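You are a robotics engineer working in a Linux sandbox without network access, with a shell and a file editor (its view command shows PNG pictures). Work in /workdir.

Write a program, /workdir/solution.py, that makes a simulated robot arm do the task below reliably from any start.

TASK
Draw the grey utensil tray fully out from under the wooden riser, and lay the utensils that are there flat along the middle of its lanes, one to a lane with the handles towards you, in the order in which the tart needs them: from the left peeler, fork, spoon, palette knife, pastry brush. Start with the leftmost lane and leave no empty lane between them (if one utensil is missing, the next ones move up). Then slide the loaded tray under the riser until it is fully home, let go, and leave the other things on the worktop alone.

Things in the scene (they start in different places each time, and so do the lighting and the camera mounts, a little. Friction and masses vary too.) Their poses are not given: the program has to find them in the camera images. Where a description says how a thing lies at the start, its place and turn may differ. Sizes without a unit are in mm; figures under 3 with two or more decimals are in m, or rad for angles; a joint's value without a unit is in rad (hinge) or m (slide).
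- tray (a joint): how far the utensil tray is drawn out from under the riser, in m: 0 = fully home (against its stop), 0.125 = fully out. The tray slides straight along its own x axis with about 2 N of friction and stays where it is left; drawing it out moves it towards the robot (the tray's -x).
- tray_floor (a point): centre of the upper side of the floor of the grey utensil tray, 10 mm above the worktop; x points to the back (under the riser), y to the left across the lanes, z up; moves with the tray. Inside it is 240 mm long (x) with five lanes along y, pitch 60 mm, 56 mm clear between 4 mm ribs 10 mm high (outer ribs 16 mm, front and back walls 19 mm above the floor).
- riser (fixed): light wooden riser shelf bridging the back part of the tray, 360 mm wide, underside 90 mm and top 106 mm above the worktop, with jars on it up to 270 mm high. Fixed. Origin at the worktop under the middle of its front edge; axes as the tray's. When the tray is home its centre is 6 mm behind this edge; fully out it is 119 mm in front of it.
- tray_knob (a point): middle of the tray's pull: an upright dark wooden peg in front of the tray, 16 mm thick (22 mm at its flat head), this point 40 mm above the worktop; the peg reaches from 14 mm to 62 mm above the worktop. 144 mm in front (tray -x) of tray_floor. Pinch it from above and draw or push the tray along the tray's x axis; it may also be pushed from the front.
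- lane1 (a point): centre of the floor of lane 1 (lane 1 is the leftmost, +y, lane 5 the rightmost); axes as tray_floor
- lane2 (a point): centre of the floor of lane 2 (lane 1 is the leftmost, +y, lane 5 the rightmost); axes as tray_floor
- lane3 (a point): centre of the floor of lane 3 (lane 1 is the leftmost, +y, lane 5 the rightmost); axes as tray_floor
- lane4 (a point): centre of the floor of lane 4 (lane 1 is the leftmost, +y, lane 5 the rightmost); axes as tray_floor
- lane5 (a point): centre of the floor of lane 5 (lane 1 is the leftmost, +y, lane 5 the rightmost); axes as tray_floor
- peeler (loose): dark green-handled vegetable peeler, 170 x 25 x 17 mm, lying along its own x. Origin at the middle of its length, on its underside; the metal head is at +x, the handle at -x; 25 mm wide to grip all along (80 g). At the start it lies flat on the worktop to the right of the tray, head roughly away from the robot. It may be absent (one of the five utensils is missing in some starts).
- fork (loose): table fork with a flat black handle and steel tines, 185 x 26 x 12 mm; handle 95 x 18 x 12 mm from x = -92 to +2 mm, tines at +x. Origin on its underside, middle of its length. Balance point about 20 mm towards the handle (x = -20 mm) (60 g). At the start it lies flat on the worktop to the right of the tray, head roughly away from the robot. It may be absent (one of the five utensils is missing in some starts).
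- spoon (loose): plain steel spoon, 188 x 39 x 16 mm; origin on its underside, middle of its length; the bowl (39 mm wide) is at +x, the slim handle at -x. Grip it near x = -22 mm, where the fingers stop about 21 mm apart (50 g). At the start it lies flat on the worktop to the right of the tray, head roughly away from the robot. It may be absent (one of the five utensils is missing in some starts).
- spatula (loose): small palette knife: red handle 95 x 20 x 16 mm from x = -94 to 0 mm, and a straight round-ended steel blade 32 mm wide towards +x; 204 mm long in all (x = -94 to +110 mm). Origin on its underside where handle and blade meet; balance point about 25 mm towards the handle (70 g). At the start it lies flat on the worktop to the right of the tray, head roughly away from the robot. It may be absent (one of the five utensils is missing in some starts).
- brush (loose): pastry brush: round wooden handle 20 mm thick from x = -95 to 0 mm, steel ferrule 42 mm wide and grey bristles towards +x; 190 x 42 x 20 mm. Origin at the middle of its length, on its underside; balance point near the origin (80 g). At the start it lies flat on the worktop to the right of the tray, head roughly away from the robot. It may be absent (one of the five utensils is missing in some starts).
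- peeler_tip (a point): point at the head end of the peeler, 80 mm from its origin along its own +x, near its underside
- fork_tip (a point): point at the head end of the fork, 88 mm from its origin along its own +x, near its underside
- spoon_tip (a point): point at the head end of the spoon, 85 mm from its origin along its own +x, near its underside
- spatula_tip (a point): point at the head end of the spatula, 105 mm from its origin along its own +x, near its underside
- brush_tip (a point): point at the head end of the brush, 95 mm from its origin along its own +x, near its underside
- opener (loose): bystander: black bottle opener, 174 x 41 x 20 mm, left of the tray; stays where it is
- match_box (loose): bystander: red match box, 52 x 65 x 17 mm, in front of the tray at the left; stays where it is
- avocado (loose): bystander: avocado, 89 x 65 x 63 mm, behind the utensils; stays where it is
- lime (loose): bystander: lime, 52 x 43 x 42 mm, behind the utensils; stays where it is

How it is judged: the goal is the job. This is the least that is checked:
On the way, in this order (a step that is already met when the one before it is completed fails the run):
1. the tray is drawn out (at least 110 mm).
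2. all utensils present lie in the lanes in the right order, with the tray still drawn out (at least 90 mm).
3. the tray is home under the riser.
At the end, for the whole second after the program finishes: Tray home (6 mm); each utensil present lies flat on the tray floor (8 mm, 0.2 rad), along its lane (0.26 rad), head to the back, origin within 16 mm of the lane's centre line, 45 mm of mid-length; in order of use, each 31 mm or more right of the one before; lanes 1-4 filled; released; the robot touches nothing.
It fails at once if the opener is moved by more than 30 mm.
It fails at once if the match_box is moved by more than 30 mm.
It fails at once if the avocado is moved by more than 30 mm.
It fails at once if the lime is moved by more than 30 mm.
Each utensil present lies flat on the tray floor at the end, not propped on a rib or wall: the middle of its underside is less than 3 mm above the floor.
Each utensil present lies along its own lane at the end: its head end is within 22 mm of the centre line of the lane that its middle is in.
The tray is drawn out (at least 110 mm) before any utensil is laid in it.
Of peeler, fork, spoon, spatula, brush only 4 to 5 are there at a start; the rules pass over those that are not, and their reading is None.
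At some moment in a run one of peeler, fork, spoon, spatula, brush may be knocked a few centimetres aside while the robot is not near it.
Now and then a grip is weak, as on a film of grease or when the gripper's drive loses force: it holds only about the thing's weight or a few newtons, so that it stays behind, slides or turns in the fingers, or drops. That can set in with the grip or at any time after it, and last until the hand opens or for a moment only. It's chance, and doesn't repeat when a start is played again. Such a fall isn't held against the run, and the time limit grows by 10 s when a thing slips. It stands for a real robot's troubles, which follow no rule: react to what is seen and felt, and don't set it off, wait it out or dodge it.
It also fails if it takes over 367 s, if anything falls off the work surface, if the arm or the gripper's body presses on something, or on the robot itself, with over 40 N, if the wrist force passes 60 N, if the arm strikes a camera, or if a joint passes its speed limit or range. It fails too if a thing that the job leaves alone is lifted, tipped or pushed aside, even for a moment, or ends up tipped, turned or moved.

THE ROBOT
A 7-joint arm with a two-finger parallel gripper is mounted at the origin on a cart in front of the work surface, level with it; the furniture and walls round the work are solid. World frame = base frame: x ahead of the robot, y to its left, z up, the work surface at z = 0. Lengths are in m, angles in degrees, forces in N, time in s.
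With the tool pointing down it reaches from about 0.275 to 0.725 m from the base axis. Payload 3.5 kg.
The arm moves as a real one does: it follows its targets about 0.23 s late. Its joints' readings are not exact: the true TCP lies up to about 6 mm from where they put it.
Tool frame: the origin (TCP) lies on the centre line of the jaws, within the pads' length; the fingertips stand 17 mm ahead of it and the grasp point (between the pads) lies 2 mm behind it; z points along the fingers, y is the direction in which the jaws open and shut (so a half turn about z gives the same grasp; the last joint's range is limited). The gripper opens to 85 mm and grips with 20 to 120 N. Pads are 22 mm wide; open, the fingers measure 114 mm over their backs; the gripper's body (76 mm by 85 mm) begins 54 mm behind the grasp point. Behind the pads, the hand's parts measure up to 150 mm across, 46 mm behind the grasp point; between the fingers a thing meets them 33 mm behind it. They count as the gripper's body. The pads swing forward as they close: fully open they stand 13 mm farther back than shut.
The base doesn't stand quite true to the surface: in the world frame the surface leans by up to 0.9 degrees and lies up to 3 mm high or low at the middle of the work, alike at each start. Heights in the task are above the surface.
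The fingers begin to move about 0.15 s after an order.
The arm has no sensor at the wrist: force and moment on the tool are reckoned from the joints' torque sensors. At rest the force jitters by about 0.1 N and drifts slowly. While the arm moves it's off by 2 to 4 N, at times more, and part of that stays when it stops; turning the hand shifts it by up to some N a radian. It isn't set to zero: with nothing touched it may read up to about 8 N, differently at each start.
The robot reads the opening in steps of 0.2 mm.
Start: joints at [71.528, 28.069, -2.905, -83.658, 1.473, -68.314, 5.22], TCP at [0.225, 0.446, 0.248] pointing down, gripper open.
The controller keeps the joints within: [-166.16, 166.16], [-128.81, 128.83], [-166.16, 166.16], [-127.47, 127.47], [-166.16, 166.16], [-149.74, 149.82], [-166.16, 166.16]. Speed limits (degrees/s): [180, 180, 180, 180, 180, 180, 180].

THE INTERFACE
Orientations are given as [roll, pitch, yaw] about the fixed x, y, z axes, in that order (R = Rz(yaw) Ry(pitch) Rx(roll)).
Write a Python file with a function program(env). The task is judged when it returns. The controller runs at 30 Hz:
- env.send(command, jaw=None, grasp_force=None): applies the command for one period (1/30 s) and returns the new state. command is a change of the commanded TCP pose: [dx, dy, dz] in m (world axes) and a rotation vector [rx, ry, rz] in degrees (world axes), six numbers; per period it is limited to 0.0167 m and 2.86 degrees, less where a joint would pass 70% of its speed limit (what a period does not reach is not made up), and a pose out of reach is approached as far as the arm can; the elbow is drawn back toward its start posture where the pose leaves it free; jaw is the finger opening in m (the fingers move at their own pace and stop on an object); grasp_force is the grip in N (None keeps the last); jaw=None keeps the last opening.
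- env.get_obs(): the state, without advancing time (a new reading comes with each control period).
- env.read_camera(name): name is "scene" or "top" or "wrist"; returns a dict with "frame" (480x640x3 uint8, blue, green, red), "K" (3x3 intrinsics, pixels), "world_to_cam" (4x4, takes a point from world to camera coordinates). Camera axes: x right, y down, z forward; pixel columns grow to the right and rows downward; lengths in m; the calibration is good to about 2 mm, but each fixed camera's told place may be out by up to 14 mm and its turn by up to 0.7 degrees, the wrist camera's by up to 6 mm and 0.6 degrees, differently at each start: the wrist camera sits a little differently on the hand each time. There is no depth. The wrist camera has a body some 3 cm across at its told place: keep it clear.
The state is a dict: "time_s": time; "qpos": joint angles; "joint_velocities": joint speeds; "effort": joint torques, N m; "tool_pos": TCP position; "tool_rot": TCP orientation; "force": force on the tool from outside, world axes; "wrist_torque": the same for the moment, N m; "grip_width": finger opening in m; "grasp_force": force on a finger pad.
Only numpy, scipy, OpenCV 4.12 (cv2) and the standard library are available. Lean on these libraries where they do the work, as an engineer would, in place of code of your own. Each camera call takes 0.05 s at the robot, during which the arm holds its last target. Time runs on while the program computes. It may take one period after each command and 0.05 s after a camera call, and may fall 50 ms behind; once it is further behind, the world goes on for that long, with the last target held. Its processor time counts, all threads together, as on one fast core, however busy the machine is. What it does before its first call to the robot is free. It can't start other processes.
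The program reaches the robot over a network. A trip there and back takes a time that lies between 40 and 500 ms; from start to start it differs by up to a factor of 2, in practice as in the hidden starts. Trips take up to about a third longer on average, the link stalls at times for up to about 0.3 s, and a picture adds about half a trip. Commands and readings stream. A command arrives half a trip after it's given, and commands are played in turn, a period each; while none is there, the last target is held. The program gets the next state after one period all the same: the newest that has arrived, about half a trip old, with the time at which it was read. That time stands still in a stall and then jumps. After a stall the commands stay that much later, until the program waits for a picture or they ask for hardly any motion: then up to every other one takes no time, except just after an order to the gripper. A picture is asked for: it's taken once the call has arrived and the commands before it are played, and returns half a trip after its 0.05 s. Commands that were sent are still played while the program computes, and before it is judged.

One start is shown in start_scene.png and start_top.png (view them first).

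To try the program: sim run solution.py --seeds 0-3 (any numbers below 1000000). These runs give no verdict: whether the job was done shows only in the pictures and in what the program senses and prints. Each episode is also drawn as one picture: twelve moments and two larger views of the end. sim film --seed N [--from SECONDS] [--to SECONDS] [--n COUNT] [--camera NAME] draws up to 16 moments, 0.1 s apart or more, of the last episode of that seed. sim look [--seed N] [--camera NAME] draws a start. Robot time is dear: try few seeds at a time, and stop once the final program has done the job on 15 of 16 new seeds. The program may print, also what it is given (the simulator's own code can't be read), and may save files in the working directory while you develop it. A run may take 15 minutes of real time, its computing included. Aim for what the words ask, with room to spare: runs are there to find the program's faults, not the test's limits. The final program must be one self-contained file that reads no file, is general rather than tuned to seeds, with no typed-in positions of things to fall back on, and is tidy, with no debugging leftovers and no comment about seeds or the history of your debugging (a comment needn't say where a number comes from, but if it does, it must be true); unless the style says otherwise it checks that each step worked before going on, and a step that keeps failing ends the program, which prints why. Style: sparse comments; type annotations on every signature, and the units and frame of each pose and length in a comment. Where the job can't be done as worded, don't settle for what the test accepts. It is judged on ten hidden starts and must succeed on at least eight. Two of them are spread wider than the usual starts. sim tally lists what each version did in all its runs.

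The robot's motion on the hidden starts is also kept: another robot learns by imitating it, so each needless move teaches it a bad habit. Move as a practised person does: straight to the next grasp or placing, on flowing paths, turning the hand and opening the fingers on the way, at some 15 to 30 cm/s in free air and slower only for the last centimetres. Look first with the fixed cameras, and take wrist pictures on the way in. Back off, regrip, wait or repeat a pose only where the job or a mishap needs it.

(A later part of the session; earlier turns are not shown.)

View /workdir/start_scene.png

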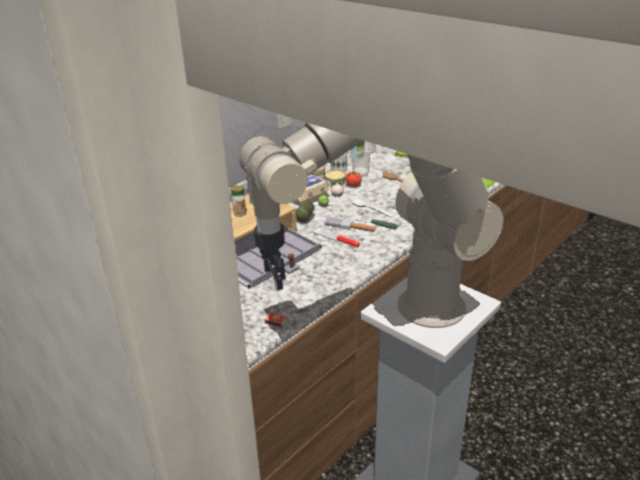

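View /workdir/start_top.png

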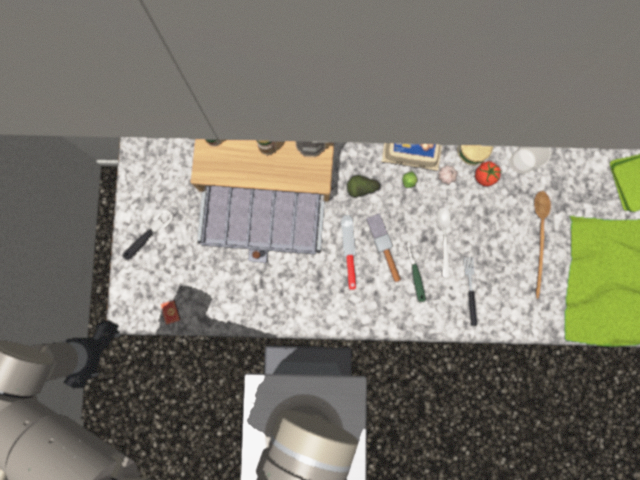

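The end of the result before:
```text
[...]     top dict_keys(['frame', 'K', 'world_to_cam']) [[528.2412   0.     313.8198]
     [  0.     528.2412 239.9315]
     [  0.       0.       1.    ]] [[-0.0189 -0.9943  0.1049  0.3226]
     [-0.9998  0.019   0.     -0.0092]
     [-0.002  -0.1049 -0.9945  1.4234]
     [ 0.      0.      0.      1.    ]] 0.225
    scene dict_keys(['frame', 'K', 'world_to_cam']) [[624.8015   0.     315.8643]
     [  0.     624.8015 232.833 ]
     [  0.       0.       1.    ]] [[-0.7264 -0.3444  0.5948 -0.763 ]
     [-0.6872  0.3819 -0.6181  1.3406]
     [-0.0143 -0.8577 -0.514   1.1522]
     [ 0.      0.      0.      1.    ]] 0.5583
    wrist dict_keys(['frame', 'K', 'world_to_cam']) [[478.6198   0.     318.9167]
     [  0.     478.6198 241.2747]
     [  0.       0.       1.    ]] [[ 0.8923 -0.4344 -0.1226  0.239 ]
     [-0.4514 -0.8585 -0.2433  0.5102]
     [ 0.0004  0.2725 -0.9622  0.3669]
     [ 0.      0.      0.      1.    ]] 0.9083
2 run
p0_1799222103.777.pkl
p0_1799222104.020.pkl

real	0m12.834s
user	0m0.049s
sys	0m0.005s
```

```bash
cd /workdir; cat > probe1.py <<'E'
import numpy as np, pickle, time, os
from scipy.spatial.transform import Rotation as Ro
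def program(env):
    np.set_printoptions(precision=4,suppress=True)
    log=[];pics=[]
    o=env.get_obs()
    st={'p':np.array([0.225,0.446,0.248]),'R':Ro.from_euler('xyz',[180,0,63.255],degrees=True)}
    def pic(n):
        a=env.get_obs();c=env.read_camera(n);pics.append((n,c,a,env.get_obs(),st['p'].copy()))
    def send(d,jaw=None):
        o=env.send(d,jaw=jaw);log.append((st['p'].copy(),st['R'].as_euler('xyz',degrees=True),o))
    def go(p,yaw,v=0.25,jaw=None):
        p=np.array(p);R=Ro.from_euler('xyz',[180,0,yaw],degrees=True)
        dp=p-st['p'];dr=(R*st['R'].inv()).as_rotvec(degrees=True)
        n=int(max(np.linalg.norm(dp)/v*1.5,np.linalg.norm(dr)/50,0.3)*30)
        s=np.linspace(0,1,n+1);s=s*s*(3-2*s)
        for k in np.diff(s):
            st['p']=st['p']+dp*k;st['R']=Ro.from_rotvec(dr*k,degrees=True)*st['R']
            send(np.r_[dp*k,dr*k],jaw)
    def wait(n,jaw=None):
        for _ in range(n):send(np.zeros(6),jaw)
    pic('top');pic('scene');pic('wrist')
    go([0.42,0.12,0.2],0);pic('wrist');wait(15);pic('wrist')
    go([0.42,0.12,0.12],0,jaw=0.05);pic('wrist');wait(15);pic('wrist');pic('top')
    go([0.40,-0.2,0.2],0);pic('wrist');wait(15);pic('wrist');pic('top')
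    go([0.40,-0.35,0.2],0,jaw=0.03);pic('wrist')
    go([0.40,-0.35,0.11],0,jaw=0.0);pic('wrist');wait(15);pic('wrist')
    go([0.40,-0.25,0.11],0,jaw=0.05);pic('wrist')
    go([0.40,-0.15,0.11],0,jaw=0.05);pic('wrist')
    go([0.40,-0.15,0.06],0,jaw=0.05);wait(15);pic('wrist')
    pickle.dump((pics,log),open(f'data/p1_{time.time():.3f}.pkl','wb'))
E
time sim run probe1.py --seeds 0-1; ls data; python3 -c "
import pickle,glob,cv2,numpy as np
for k,f in enumerate(sorted(glob.glob('data/p1_*'))):
    pics,log=pickle.load(open(f,'rb'))
    ims=[p[1]['frame'] for p in pics]
    ims=[ims[i] for i in (3,4,6,7,9,10,11,12,13,14,15,16)]
    cv2.imwrite(f'm{k}.png',np.vstack([np.hstack(ims[i:i+3]) for i in range(0,12,3)]))
"
```

View /workdir/m0.png

View /workdir/m1.png

```text
seed 0: ran (18.2 s)
  peaks (forces smoothed over 0.04 s; joint_speed as a share of its limit): {'wrist_N': 1.73, 'joint_speed': 0.19}
seed 1: ran (17.17 s, 0.07 s of it while the program computed)
  peaks (forces smoothed over 0.04 s; joint_speed as a share of its limit): {'wrist_N': 1.52, 'joint_speed': 0.19}
seed 0 drawn, picture: /workdir/pics/film_4_0.png
seed 1 drawn, picture: /workdir/pics/film_4_1.png
2 run
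p0_1799222103.777.pkl
p0_1799222104.020.pkl
p1_1799222210.449.pkl
p1_1799222213.699.pkl

real	1m15.407s
user	0m0.042s
sys	0m0.025s
```

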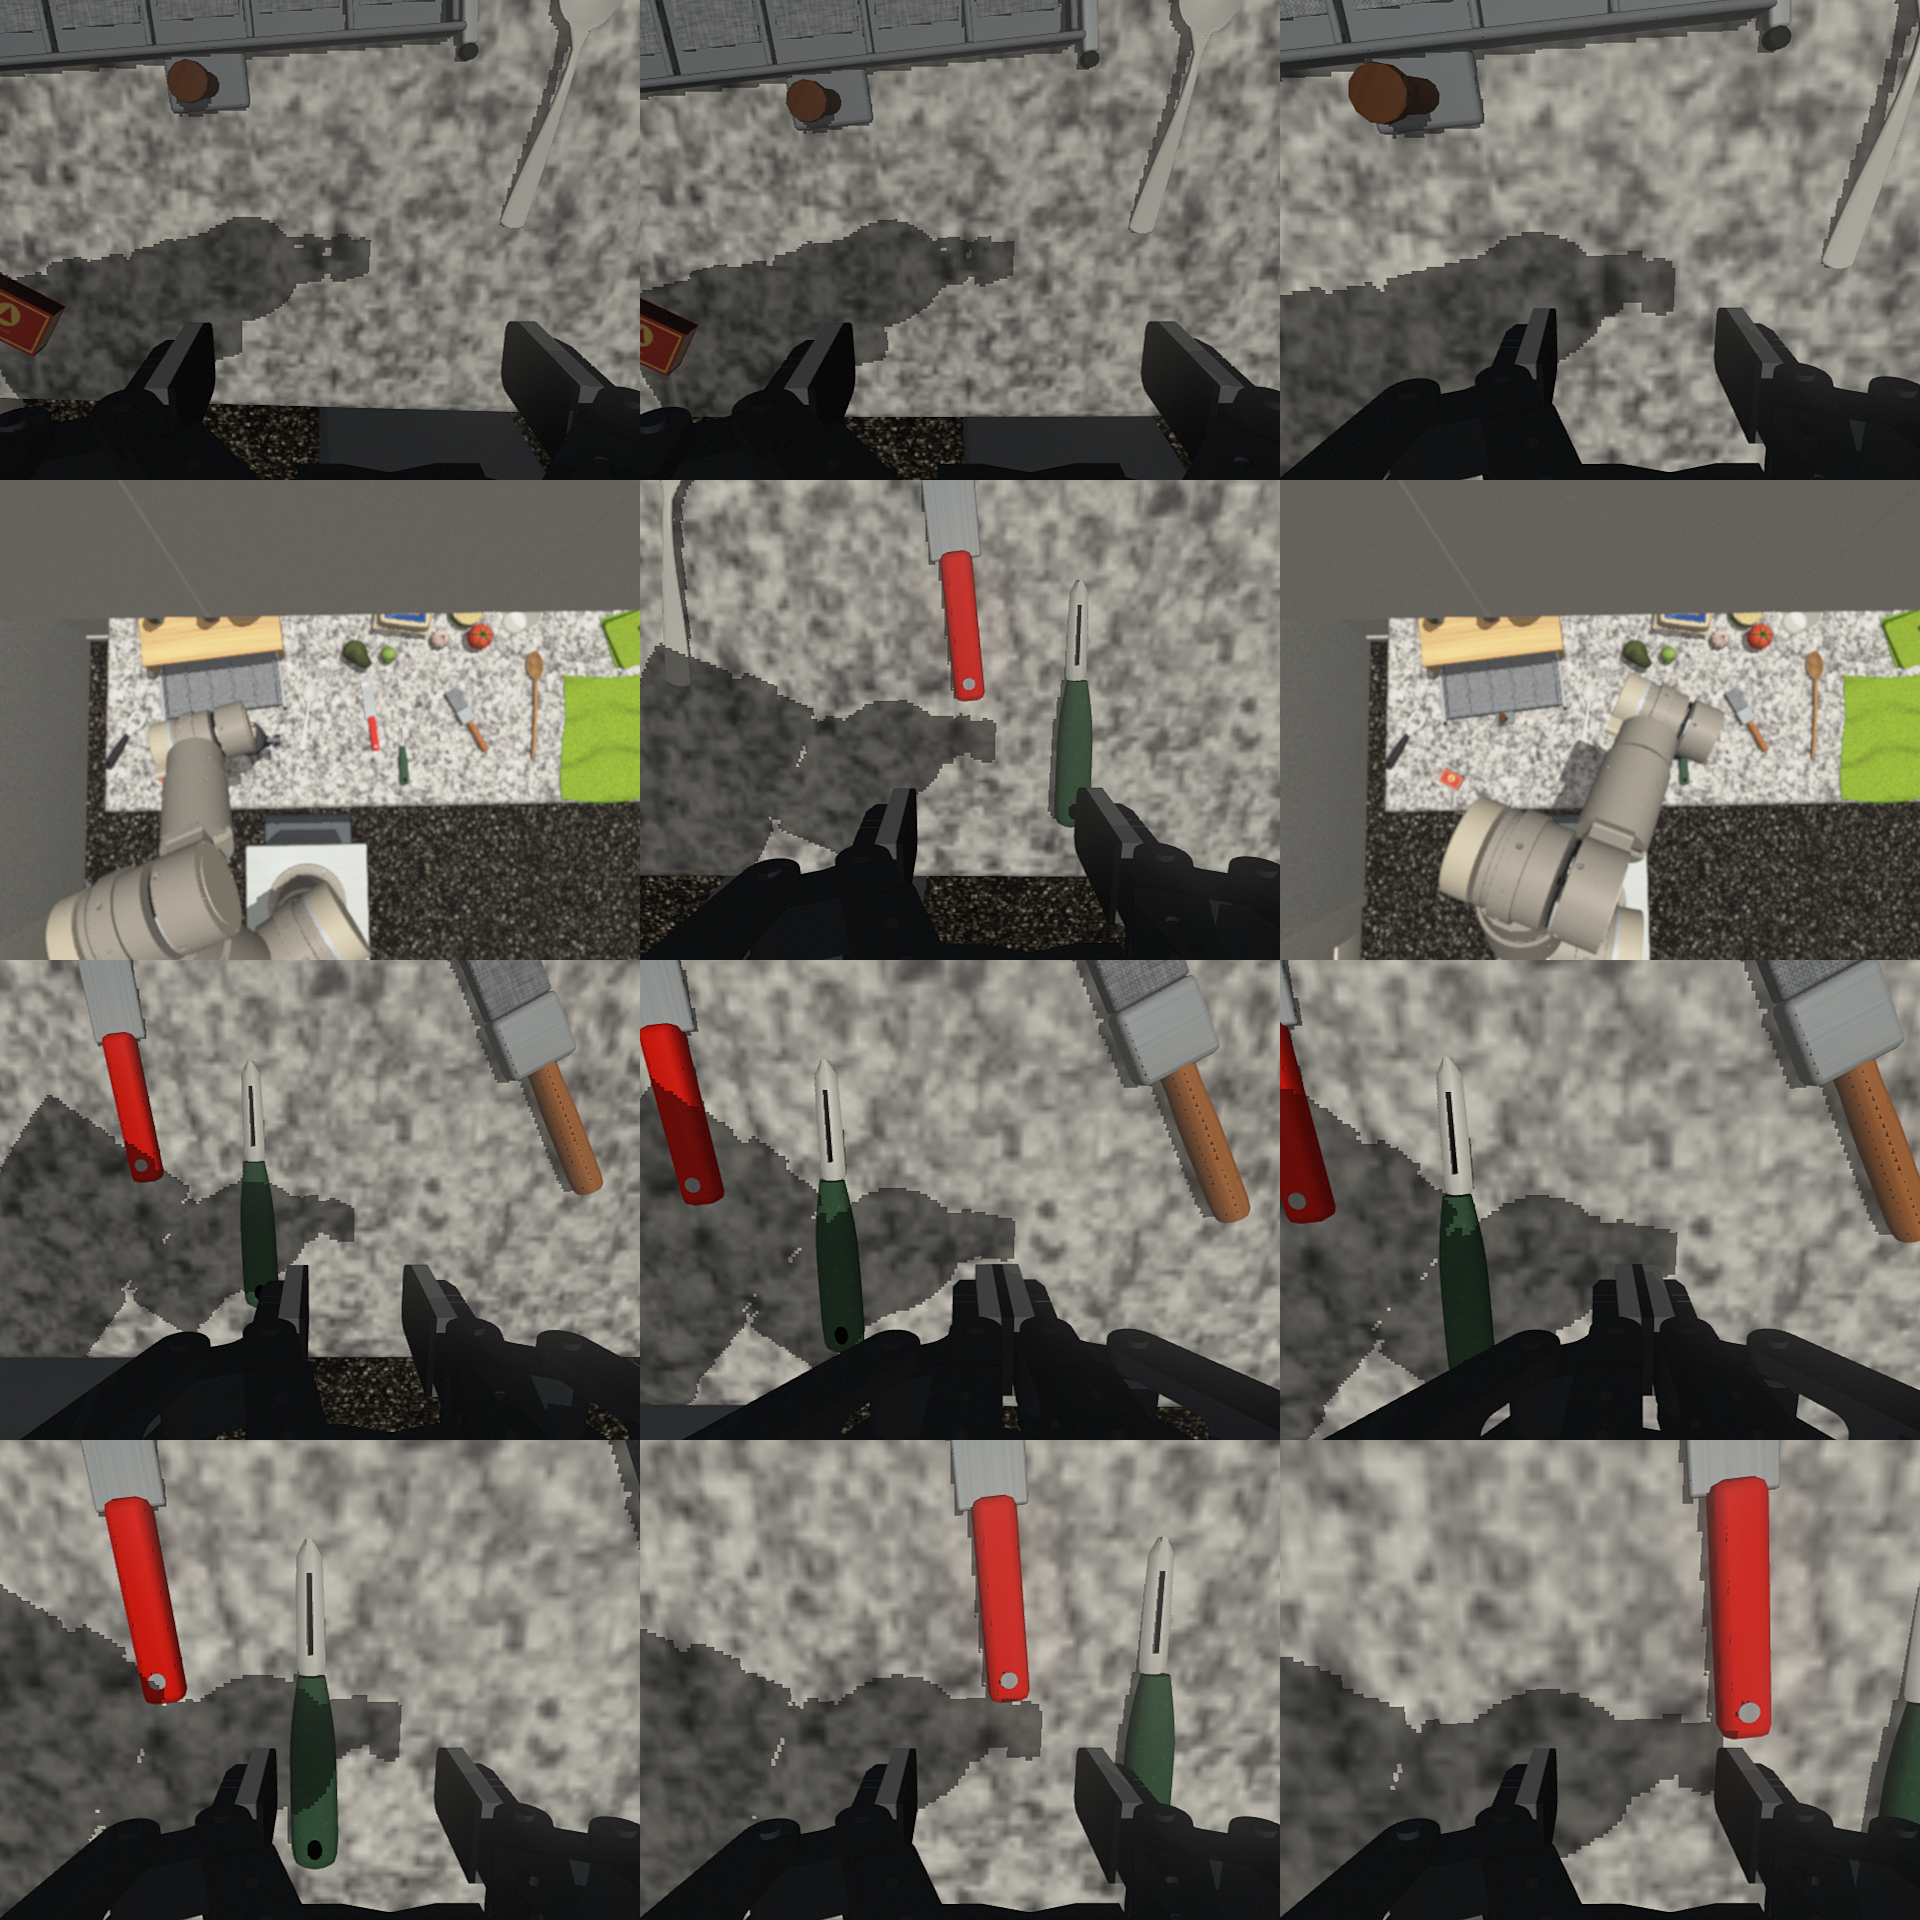

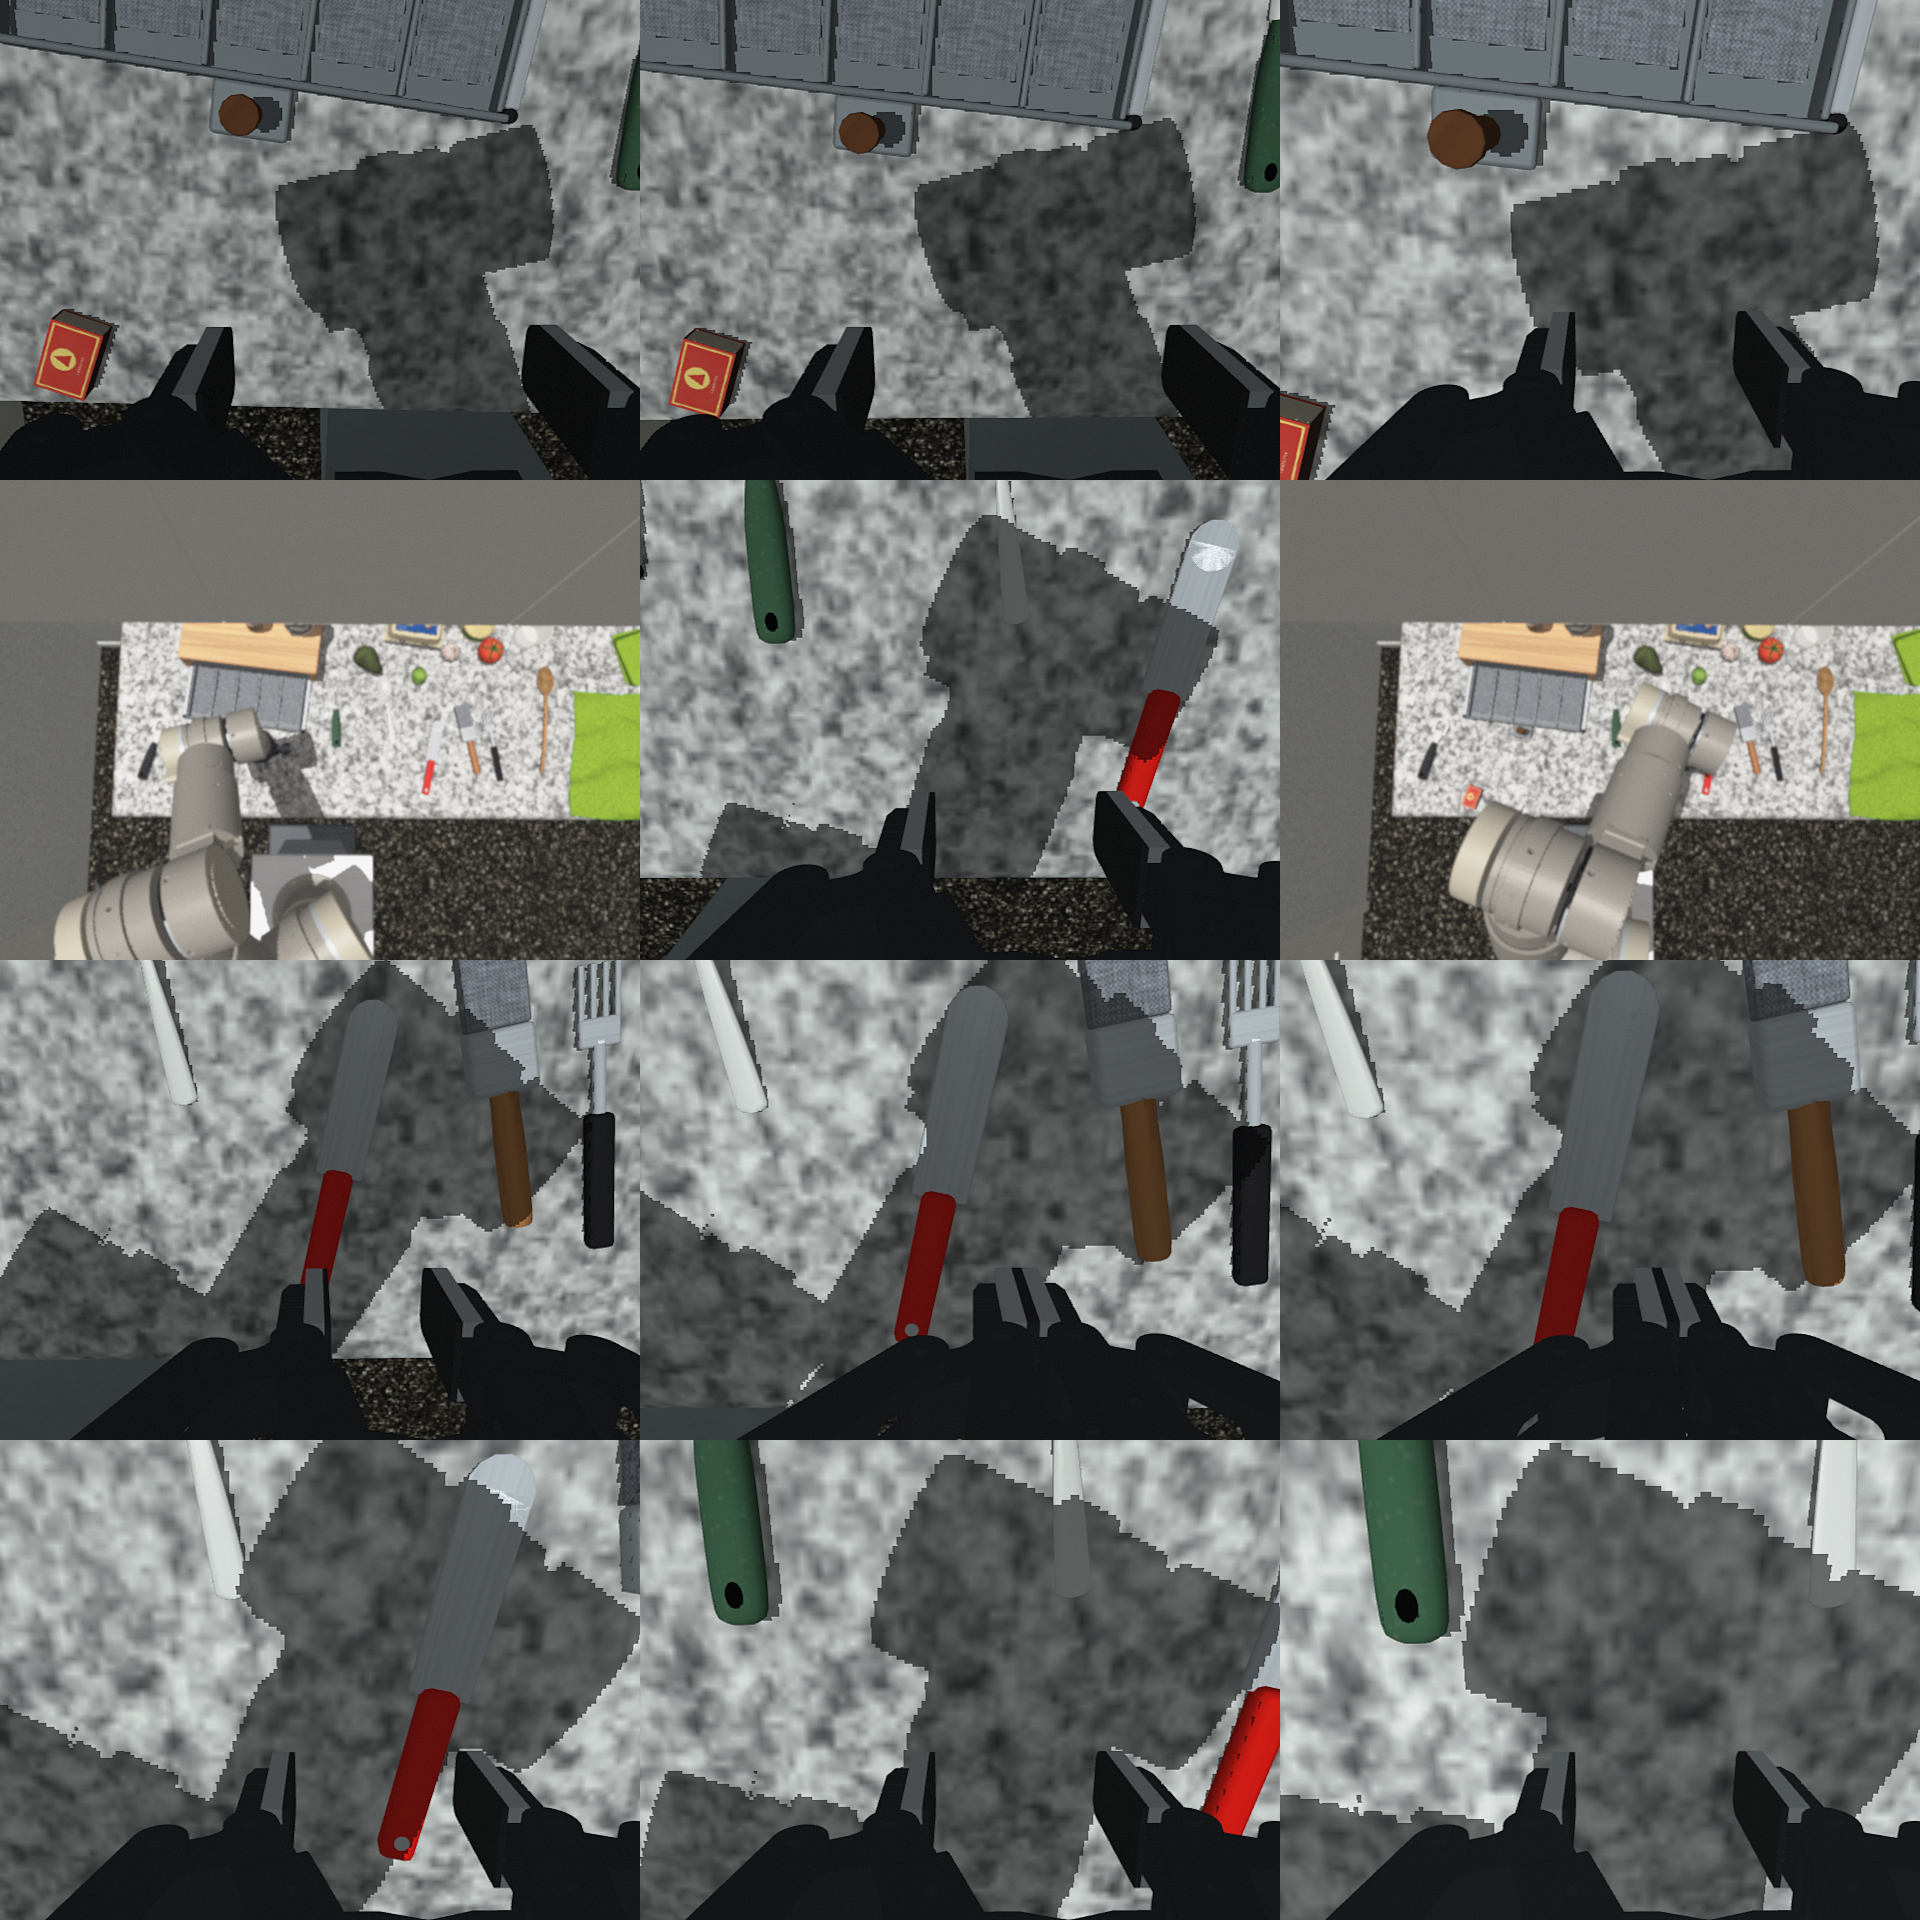

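```bash
cd /workdir; cat > a1.py <<'E'
import pickle,glob,cv2,numpy as np
from scipy.spatial.transform import Rotation as Ro
np.set_printoptions(precision=4,suppress=True,linewidth=200)
for k,f in enumerate(sorted(glob.glob('data/p1_*'))):
    pics,log=pickle.load(open(f,'rb'))
    for i,(n,c,a,b,p) in enumerate(pics):
        T=np.linalg.inv(c['world_to_cam'])
        R=Ro.from_euler('xyz',b['tool_rot'],degrees=True).as_matrix()
        print(i,n,round(a['time_s'],3),round(b['time_s'],3),p,b['tool_pos'],b['tool_rot'],b['grip_width'].__round__(4),R.T@(T[:3,3]-b['tool_pos']) if n=='wrist' else '',Ro.from_matrix(R.T@T[:3,:3]).as_euler('xyz',degrees=True) if n=='wrist' else '')
    if k==0:
      for p,r,o in log[:150:2]: print(round(o['time_s'],3),p,o['tool_pos'],o['force'],o['grip_width'].__round__(4),o['qpos'].round(1))
E
python3 a1.py
```

View /workdir/pics/film_4_0.png

```text
0 top 0.0 0.225 [0.225 0.446 0.248] [0.2232 0.4433 0.2423] [179.9966   0.8212  63.2478] 0.0853  
1 scene 0.225 0.558 [0.225 0.446 0.248] [0.2232 0.4433 0.2423] [179.9972   0.82    63.2483] 0.0853  
2 wrist 0.558 0.908 [0.225 0.446 0.248] [0.2232 0.4433 0.2423] [179.9971   0.8208  63.249 ] 0.0853 [ 0.065  -0.016  -0.1256] [-14.9894   0.0194  90.0834]
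3 wrist 3.167 3.517 [0.42 0.12 0.2 ] [0.4178 0.123  0.2011] [-179.9742   -0.0005    0.5032] 0.0853 [ 0.0603 -0.0237 -0.1268] [-14.9894   0.0755  88.7636]
4 wrist 4.025 4.367 [0.42 0.12 0.2 ] [0.4206 0.1204 0.2003] [-179.9948   -0.007    -0.0486] 0.0853 [ 0.0652 -0.0162 -0.1254] [-14.9994   0.0349  90.0787]
5 wrist 4.833 5.167 [0.42 0.12 0.12] [0.4204 0.12   0.1338] [179.8844   0.0946   0.016 ] 0.05 [ 0.0658 -0.0163 -0.1484] [-14.7267  -0.0922  90.07  ]
6 wrist 5.675 5.975 [0.42 0.12 0.12] [0.42   0.1202 0.1194] [179.9638   0.1078  -0.0653] 0.05 [ 0.065  -0.0161 -0.1258] [-14.9699  -0.0026  90.0878]
7 top 5.975 6.317 [0.42 0.12 0.12] [0.4204 0.1203 0.1202] [179.9991   0.0139  -0.0584] 0.05  
8 wrist 8.283 8.642 [ 0.4 -0.2  0.2] [ 0.3999 -0.1962  0.1997] [179.9892  -0.0392  -0.198 ] 0.05 [ 0.0645 -0.0252 -0.1236] [-14.966    0.0392  90.2283]
9 wrist 9.142 9.5 [ 0.4 -0.2  0.2] [ 0.4007 -0.1998  0.2002] [-179.9973    0.0234   -0.0314] 0.05 [ 0.0652 -0.0161 -0.125 ] [-15.0269   0.0186  90.0589]
10 top 9.5 9.817 [ 0.4 -0.2  0.2] [ 0.4003 -0.1996  0.2003] [-179.9826    0.0413   -0.0502] 0.05  
11 wrist 10.683 11.025 [ 0.4  -0.35  0.2 ] [ 0.3996 -0.3423  0.1995] [179.9916   0.0587  -0.2963] 0.03 [ 0.0657 -0.0357 -0.126 ] [-14.9658   0.0414  90.0194]
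12 wrist 11.55 11.892 [ 0.4  -0.35  0.11] [ 0.4002 -0.3496  0.1222] [-179.9441    0.2441    0.0969] 0.0 [ 0.0655 -0.0155 -0.1475] [-14.8101   0.1685  90.0873]
13 wrist 12.392 12.733 [ 0.4  -0.35  0.11] [ 0.4003 -0.3495  0.1097] [-179.943     0.0402   -0.0637] 0.0 [ 0.0651 -0.016  -0.126 ] [-14.937    0.0323  90.0902]
14 wrist 13.317 13.692 [ 0.4  -0.25  0.11] [ 0.4017 -0.2569  0.111 ] [-179.9805   -0.039     0.2767] 0.05 [ 0.065   0.0105 -0.1251] [-15.0205   0.037   90.2402]
15 wrist 14.25 14.608 [ 0.4  -0.15  0.11] [ 0.4014 -0.1597  0.1107] [-179.9579   -0.0461    0.1872] 0.05 [ 0.065   0.007  -0.1254] [-15.0006   0.056   90.2959]
16 wrist 15.417 15.717 [ 0.4  -0.15  0.06] [ 0.4008 -0.1498  0.061 ] [179.98    -0.0612  -0.0598] 0.05 [ 0.0651 -0.0159 -0.1263] [-14.967    0.0355  90.0904]
0.933 [0.2251 0.4458 0.248 ] [0.2232 0.4433 0.2423] [-0.2488 -4.2542 -1.4553] 0.0853 [ 71.5  28.5  -2.8 -84.    1.5 -68.3   5.2]
1.008 [0.2261 0.4442 0.2477] [0.2232 0.4433 0.2423] [-0.3016 -4.3552 -1.4226] 0.0853 [ 71.5  28.5  -2.8 -84.    1.5 -68.3   5.2]
1.075 [0.228  0.441  0.2473] [0.2232 0.4433 0.2423] [-0.2074 -4.3218 -1.3769] 0.0853 [ 71.5  28.5  -2.8 -84.    1.5 -68.3   5.2]
1.133 [0.2308 0.4363 0.2466] [0.2232 0.4433 0.2423] [-0.2181 -4.4064 -1.353 ] 0.0853 [ 71.5  28.5  -2.8 -84.    1.5 -68.3   5.2]
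1.2 [0.2343 0.4304 0.2457] [0.2232 0.4433 0.2423] [-0.2437 -4.3317 -1.3689] 0.0853 [ 71.5  28.5  -2.8 -84.    1.5 -68.3   5.2]
1.25 [0.2387 0.4232 0.2446] [0.2232 0.4433 0.2423] [-0.1659 -4.407  -1.2734] 0.0853 [ 71.5  28.5  -2.8 -84.    1.5 -68.3   5.2]
1.342 [0.2437 0.4148 0.2434] [0.2238 0.4432 0.2428] [-0.8419 -4.6056 -1.4265] 0.0853 [ 71.5  28.5  -2.9 -84.    1.5 -68.3   5.3]
1.392 [0.2493 0.4054 0.242 ] [0.2254 0.4427 0.244 ] [-0.6255 -3.8403 -0.2284] 0.0853 [ 71.5  28.3  -3.  -84.1   1.6 -68.1   5.4]
1.458 [0.2555 0.3951 0.2405] [0.228  0.4401 0.245 ] [-1.0961 -3.2128 -1.3401] 0.0853 [ 71.3  28.1  -3.4 -84.4   1.7 -67.9   5.5]
1.542 [0.2622 0.3839 0.2389] [0.2317 0.4346 0.2452] [ 0.6912 -2.8432 -0.7894] 0.0853 [ 71.   27.7  -3.9 -84.9   2.  -67.6   5.8]
1.608 [0.2693 0.3719 0.2371] [0.2354 0.4288 0.2449] [ 0.4194 -2.5047 -1.7655] 0.0853 [ 70.7  27.5  -4.4 -85.5   2.2 -67.2   6.1]
1.65 [0.2768 0.3593 0.2352] [0.238  0.4246 0.2445] [-0.3292 -3.1109 -1.1107] 0.0853 [ 70.5  27.3  -4.8 -85.9   2.4 -67.    6.3]
1.7 [0.2847 0.3462 0.2333] [0.2415 0.4192 0.2439] [ 0.0159 -3.6034 -1.4281] 0.0853 [ 70.2  27.1  -5.2 -86.4   2.6 -66.6   6.5]
1.808 [0.2928 0.3326 0.2313] [0.2494 0.4065 0.2423] [-2.0919 -2.7117 -2.0797] 0.0853 [ 69.5  26.7  -6.3 -87.6   3.1 -65.9   7.1]
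1.875 [0.3011 0.3187 0.2293] [0.2553 0.3969 0.241 ] [-0.9012 -3.181  -1.1818] 0.0853 [ 68.9  26.4  -7.  -88.5   3.4 -65.3   7.5]
1.942 [0.3096 0.3045 0.2272] [0.2619 0.3862 0.2395] [-0.2108 -3.0037 -0.3074] 0.0853 [ 68.2  26.1  -7.9 -89.4   3.8 -64.8   7.9]
2.008 [0.3182 0.2902 0.2251] [0.2689 0.3747 0.2378] [-0.8002 -3.0837 -0.6658] 0.0853 [ 67.4  25.9  -8.7 -90.3   4.2 -64.2   8.4]
2.075 [0.3268 0.2758 0.2229] [0.2763 0.3625 0.2361] [-1.3471 -4.5283 -2.5024] 0.0853 [ 66.5  25.7  -9.6 -91.1   4.6 -63.6   8.8]
2.142 [0.3354 0.2615 0.2208] [0.284  0.3498 0.2342] [-2.6137 -3.825  -2.1328] 0.0853 [ 65.5  25.5 -10.5 -92.    5.1 -63.    9.2]
2.208 [0.3439 0.2473 0.2187] [0.2921 0.3366 0.2322] [-0.86   -3.9639 -1.7458] 0.0853 [ 64.4  25.4 -11.4 -92.8   5.5 -62.4   9.6]
2.258 [0.3522 0.2334 0.2167] [0.2982 0.3264 0.2307] [-1.0584 -2.4394 -1.9122] 0.0853 [ 63.5  25.3 -12.1 -93.3   5.8 -62.    9.8]
2.342 [0.3603 0.2198 0.2147] [0.3087 0.309  0.2282] [-1.8188 -3.145  -1.9973] 0.0853 [ 61.8  25.3 -13.2 -94.2   6.4 -61.3  10.3]
2.408 [0.3682 0.2067 0.2128] [0.3171 0.2949 0.2262] [-2.7186 -2.2012 -2.0621] 0.0853 [ 60.4  25.3 -14.  -94.7   6.8 -60.8  10.6]
2.475 [0.3757 0.1941 0.2109] [0.3255 0.281  0.2249] [-2.9803 -3.9866 -2.3245] 0.0853 [ 58.9  25.3 -14.8 -95.2   7.2 -60.3  10.8]
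2.533 [0.3828 0.1821 0.2091] [0.3327 0.2694 0.2237] [-3.784  -4.0695 -1.9263] 0.0853 [ 57.5  25.3 -15.4 -95.6   7.6 -60.   11. ]
2.6 [0.3895 0.1709 0.2075] [0.3409 0.2557 0.2217] [-3.2444 -3.4499 -2.5078] 0.0853 [ 55.9  25.5 -16.  -95.9   8.  -59.6  11.2]
2.667 [0.3957 0.1606 0.206 ] [0.349  0.242  0.2196] [-3.9482 -4.6738 -1.7729] 0.0853 [ 54.2  25.7 -16.6 -96.1   8.4 -59.2  11.4]
2.733 [0.4013 0.1512 0.2046] [0.3571 0.2285 0.2176] [-4.7994 -3.5032 -2.6566] 0.0853 [ 52.5  26.  -17.2 -96.2   8.8 -58.9  11.6]
2.808 [0.4063 0.1428 0.2034] [0.3659 0.2136 0.2154] [-3.4083 -3.704  -1.2414] 0.0853 [ 50.5  26.4 -17.7 -96.2   9.2 -58.6  11.8]
2.867 [0.4107 0.1356 0.2023] [0.3722 0.2023 0.2136] [-3.9283 -4.2962 -0.7206] 0.0853 [ 48.9  26.8 -18.  -96.2   9.5 -58.4  12. ]
2.933 [0.4142 0.1297 0.2014] [0.3785 0.1895 0.2112] [-5.2494 -4.0959 -1.2644] 0.0853 [ 47.2  27.1 -18.3 -96.2   9.8 -58.2  12.2]
3.008 [0.417  0.125  0.2007] [0.3857 0.1763 0.209 ] [-5.081  -3.8287 -0.746 ] 0.0853 [ 45.3  27.6 -18.6 -96.1  10.1 -58.   12.4]
3.067 [0.4189 0.1218 0.2003] [0.3913 0.167  0.2077] [-4.8851 -3.273  -0.5316] 0.0853 [ 43.9  27.9 -18.8 -95.9  10.3 -57.9  12.6]
3.133 [0.4199 0.1202 0.2   ] [0.3971 0.1572 0.2063] [-4.3627 -3.1586 -1.4047] 0.0853 [ 42.4  28.3 -18.9 -95.6  10.5 -57.8  12.8]
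3.542 [0.42 0.12 0.2 ] [0.4182 0.1227 0.2009] [-4.3808 -2.5525 -2.3242] 0.0853 [ 36.5  29.7 -18.6 -94.5  10.9 -57.6  14. ]
3.617 [0.42 0.12 0.2 ] [0.419  0.1221 0.2005] [-4.2618 -2.5399 -2.091 ] 0.0853 [ 36.3  29.7 -18.5 -94.4  10.9 -57.6  14. ]
3.683 [0.42 0.12 0.2 ] [0.4194 0.1216 0.2005] [-4.6753 -2.4815 -2.2894] 0.0853 [ 36.2  29.7 -18.4 -94.4  10.8 -57.6  14.1]
3.75 [0.42 0.12 0.2 ] [0.4198 0.1212 0.2005] [-4.626  -2.3275 -2.7804] 0.0853 [ 36.1  29.7 -18.4 -94.4  10.8 -57.6  14.1]
3.825 [0.42 0.12 0.2 ] [0.42   0.1209 0.2004] [-5.0183 -1.846  -3.2277] 0.0853 [ 36.   29.7 -18.4 -94.4  10.7 -57.6  14.2]
3.892 [0.42 0.12 0.2 ] [0.4203 0.1208 0.2003] [-5.1353 -2.064  -2.4918] 0.0853 [ 36.   29.7 -18.3 -94.4  10.7 -57.6  14.2]
3.958 [0.42 0.12 0.2 ] [0.4206 0.1208 0.2001] [-5.2659 -2.1051 -2.2603] 0.0853 [ 35.9  29.7 -18.2 -94.4  10.6 -57.6  14.3]
4.025 [0.42 0.12 0.2 ] [0.4209 0.1208 0.1999] [-5.8171 -2.3959 -2.477 ] 0.0853 [ 35.8  29.7 -18.  -94.4  10.5 -57.5  14.4]
4.392 [0.42   0.12   0.1956] [0.4206 0.1204 0.2003] [-5.7316 -2.2131 -3.1376] 0.0853 [ 35.1  29.2 -17.  -94.9   9.7 -57.4  14.9]
4.492 [0.42   0.12   0.1841] [0.4205 0.1204 0.2003] [-5.6237 -2.3933 -3.2194] 0.0853 [ 35.   29.1 -16.9 -94.9   9.7 -57.4  15. ]
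4.567 [0.42   0.12   0.1685] [0.4205 0.1203 0.2003] [-5.6275 -2.3401 -3.3108] 0.0853 [ 35.   29.1 -16.8 -94.9   9.6 -57.4  15. ]
4.625 [0.42   0.12   0.1515] [0.4205 0.1203 0.2003] [-5.7106 -2.4849 -3.1597] 0.0853 [ 35.   29.1 -16.8 -95.    9.6 -57.4  15. ]
4.7 [0.42   0.12   0.1359] [0.4207 0.1203 0.2001] [-5.9669 -2.4927 -2.8887] 0.0853 [ 35.   29.1 -16.8 -95.    9.6 -57.3  15. ]
4.75 [0.42   0.12   0.1244] [0.421  0.1205 0.1994] [-5.7219 -2.3854 -2.1822] 0.0808 [ 34.9  29.1 -16.7 -95.1   9.6 -57.1  15. ]
4.833 [0.42 0.12 0.12] [0.4223 0.1205 0.1949] [-4.9697 -3.1604  1.2787] 0.0697 [ 34.8  29.3 -16.5 -95.6   9.6 -56.1  15. ]
5.242 [0.42 0.12 0.12] [0.42   0.1199 0.127 ] [-5.0805 -2.8674 -0.9127] 0.05 [  33.    34.9  -14.2 -100.3   11.1  -46.3   13.6]
5.3 [0.42 0.12 0.12] [0.4204 0.12   0.1246] [-5.252  -3.3054 -0.4086] 0.05 [  33.    35.1  -14.1 -100.4   11.2  -45.9   13.6]
5.367 [0.42 0.12 0.12] [0.421  0.1201 0.1233] [-5.1762 -3.3203  0.2724] 0.05 [  32.9   35.2  -14.  -100.5   11.2  -45.6   13.5]
5.442 [0.42 0.12 0.12] [0.4212 0.1203 0.1224] [-5.3745 -4.0848  0.5652] 0.05 [  32.9   35.3  -14.  -100.6   11.3  -45.4   13.5]
5.508 [0.42 0.12 0.12] [0.4211 0.1204 0.1218] [-5.3812 -4.0523  0.3478] 0.05 [  32.9   35.3  -13.9 -100.6   11.3  -45.3   13.5]
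5.575 [0.42 0.12 0.12] [0.4209 0.1205 0.1213] [-5.239  -4.1573  0.4121] 0.05 [  32.8   35.3  -13.9 -100.7   11.3  -45.2   13.5]
5.642 [0.42 0.12 0.12] [0.4206 0.1208 0.1209] [-5.73   -4.2017  0.2486] 0.05 [  32.8   35.3  -13.8 -100.8   11.3  -45.2   13.5]
6.342 [0.42   0.1197 0.1201] [0.4204 0.1203 0.1202] [-6.6155 -3.9183 -0.3662] 0.05 [  32.3   35.1  -13.1 -101.1   10.6  -45.    14.1]
6.4 [0.4199 0.1176 0.1206] [0.4204 0.1203 0.1202] [-6.6601 -4.0244 -0.3028] 0.05 [  32.3   35.1  -13.1 -101.1   10.6  -45.    14.1]
6.45 [0.4196 0.1135 0.1216] [0.4204 0.1203 0.1202] [-6.6085 -3.9558 -0.3329] 0.05 [  32.3   35.1  -13.1 -101.1   10.6  -45.    14.1]
6.542 [0.4192 0.1076 0.1231] [0.4204 0.1203 0.1203] [-6.5411 -3.946  -0.3676] 0.05 [  32.3   35.1  -13.1 -101.1   10.6  -45.    14.1]
6.592 [0.4187 0.0999 0.125 ] [0.4204 0.1203 0.1203] [-6.4119 -3.9369 -0.4549] 0.05 [  32.3   35.1  -13.1 -101.1   10.6  -45.    14.1]
6.658 [0.4182 0.0908 0.1273] [0.4204 0.1202 0.1203] [-6.4466 -3.7073 -0.3644] 0.05 [  32.3   35.1  -13.  -101.1   10.6  -45.    14.1]
6.75 [0.4175 0.0802 0.1299] [0.4203 0.1192 0.1205] [-6.3317 -3.4444 -0.7346] 0.05 [  32.1   35.   -13.  -101.2   10.5  -45.    14. ]
6.817 [0.4168 0.0685 0.1329] [0.4202 0.117  0.121 ] [-5.4649 -2.2661 -1.1354] 0.05 [  31.9   34.9  -13.  -101.3   10.5  -45.    13.7]
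6.883 [0.416  0.0556 0.1361] [0.4201 0.1131 0.122 ] [-5.0552 -2.1115 -1.776 ] 0.05 [  31.4   34.6  -12.9 -101.5   10.4  -45.    13.3]
6.942 [0.4151 0.0418 0.1395] [0.42   0.1084 0.1233] [-3.9285 -2.1861 -1.276 ] 0.05 [  30.9   34.3  -12.9 -101.8   10.3  -45.    12.8]
7.017 [0.4142 0.0272 0.1432] [0.4198 0.1008 0.1252] [-3.4731 -3.5565 -1.4416] 0.05 [  29.9   33.9  -12.9 -102.1   10.2  -45.    11.9]
7.075 [0.4133 0.012  0.147 ] [0.4192 0.0936 0.127 ] [-5.1376 -4.1815 -2.3521] 0.05 [  29.1   33.5  -13.  -102.4   10.1  -45.2   11. ]
7.15 [ 0.4123 -0.0037  0.1509] [0.4185 0.0827 0.1298] [-5.2826 -3.0822 -1.9453] 0.05 [  27.8   32.9  -13.  -102.8   10.   -45.3    9.7]
7.2 [ 0.4113 -0.0197  0.1549] [0.4181 0.0743 0.1319] [-5.3344 -4.0847 -1.7725] 0.05 [  26.8   32.5  -13.1 -103.     9.9  -45.5    8.7]
7.283 [ 0.4103 -0.0359  0.159 ] [0.4173 0.0589 0.1358] [-5.8251 -3.3207 -1.6905] 0.05 [  25.    31.8  -13.2 -103.4    9.7  -45.8    6.9]
7.333 [ 0.4092 -0.0522  0.163 ] [0.4168 0.049  0.1383] [-5.4456 -2.9905 -1.1514] 0.05 [  23.8   31.4  -13.3 -103.6    9.7  -46.     5.7]
7.417 [ 0.4082 -0.0683  0.1671] [0.4158 0.0315 0.1428] [-6.3074 -3.2877 -1.911 ] 0.05 [  21.6   30.7  -13.4 -103.8    9.5  -46.5    3.5]
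7.475 [ 0.4072 -0.0842  0.1711] [0.4151 0.0185 0.146 ] [-5.9811 -3.2109 -2.3853] 0.05 [  20.    30.2  -13.5 -103.9    9.3  -46.9    1.8]
7.542 [ 0.4063 -0.0997  0.1749] [0.4141 0.0032 0.1498] [-5.1126 -2.608  -2.0317] 0.05 [  18.    29.7  -13.6 -103.9    9.2  -47.3   -0.1]
0 top 0.0 0.267 [0.225 0.446 0.248] [0.2233 0.4433 0.2423] [179.9963   0.8157  63.247 ] 0.0853  
1 scene 0.267 0.675 [0.225 0.446 0.248] [0.2232 0.4433 0.2422] [179.9978   0.8227  63.2506] 0.0853  
2 wrist 0.675 1.042 [0.225 0.446 0.248] [0.2232 0.4433 0.2423] [179.9972   0.8208  63.2491] 0.0853 [ 0.065  -0.016  -0.1256] [-14.9897   0.0195  90.0834]
3 wrist 3.308 3.733 [0.42 0.12 0.2 ] [0.418  0.1229 0.201 ] [-179.9656    0.0046    0.4602] 0.0853 [ 0.0601 -0.0239 -0.1269] [-14.9821   0.0842  88.7296]
4 wrist 4.242 4.625 [0.42 0.12 0.2 ] [0.4206 0.1204 0.2003] [-179.9975   -0.0066   -0.0506] 0.0853 [ 0.0652 -0.0162 -0.1254] [-14.9986   0.0335  90.0796]
5 wrist 5.117 5.542 [0.42 0.12 0.12] [0.4201 0.1199 0.1294] [179.8678   0.1391   0.0156] 0.05 [ 0.066  -0.0164 -0.1529] [-14.6833  -0.1092  90.0695]
6 wrist 6.008 6.467 [0.42 0.12 0.12] [0.4202 0.1202 0.1198] [179.9856   0.058   -0.0609] 0.05 [ 0.0649 -0.0161 -0.125 ] [-15.0498   0.0356  90.0936]
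7 top 6.467 6.833 [0.42 0.12 0.12] [0.4204 0.1203 0.1202] [-179.9997    0.0096   -0.0559] 0.05  
8 wrist 8.792 9.217 [ 0.4 -0.2  0.2] [ 0.3999 -0.1964  0.1997] [179.9916  -0.0363  -0.1878] 0.05 [ 0.0645 -0.0254 -0.1236] [-14.9629   0.0414  90.238 ]
9 wrist 9.708 10.108 [ 0.4 -0.2  0.2] [ 0.4009 -0.1999  0.2002] [179.9968   0.0201  -0.0286] 0.05 [ 0.0651 -0.0161 -0.1252] [-15.0179   0.0158  90.072 ]
10 top 10.108 10.517 [ 0.4 -0.2  0.2] [ 0.4004 -0.1997  0.2003] [-179.9931    0.0183   -0.0512] 0.05  
11 wrist 11.375 11.825 [ 0.4  -0.35  0.2 ] [ 0.3997 -0.3439  0.1996] [179.9994   0.0515  -0.2546] 0.03 [ 0.0655 -0.0341 -0.1258] [-14.9736   0.0462  90.081 ]
12 wrist 12.35 12.75 [ 0.4  -0.35  0.11] [ 0.4    -0.3495  0.1187] [-179.9166    0.2642    0.0793] 0.0 [ 0.0657 -0.0154 -0.151 ] [-14.793    0.1942  90.0792]
13 wrist 13.225 13.642 [ 0.4  -0.35  0.11] [ 0.4002 -0.3494  0.1094] [-179.9276    0.0648   -0.0634] 0.0 [ 0.0652 -0.0161 -0.1261] [-14.9302   0.0325  90.0916]
14 wrist 14.208 14.617 [ 0.4  -0.25  0.11] [ 0.4018 -0.2595  0.111 ] [-179.9845   -0.0393    0.2735] 0.05 [ 0.065   0.0044 -0.1252] [-15.0137   0.0254  90.1956]
15 wrist 15.2 15.567 [ 0.4  -0.15  0.11] [ 0.4015 -0.1599  0.1108] [-179.9561   -0.0483    0.2049] 0.05 [ 0.0651  0.0078 -0.1253] [-15.0085   0.0486  90.2906]
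16 wrist 16.375 16.792 [ 0.4  -0.15  0.06] [ 0.4007 -0.1498  0.0608] [179.9863  -0.0456  -0.0563] 0.05 [ 0.0652 -0.0159 -0.1263] [-14.9491   0.0381  90.0896]
```

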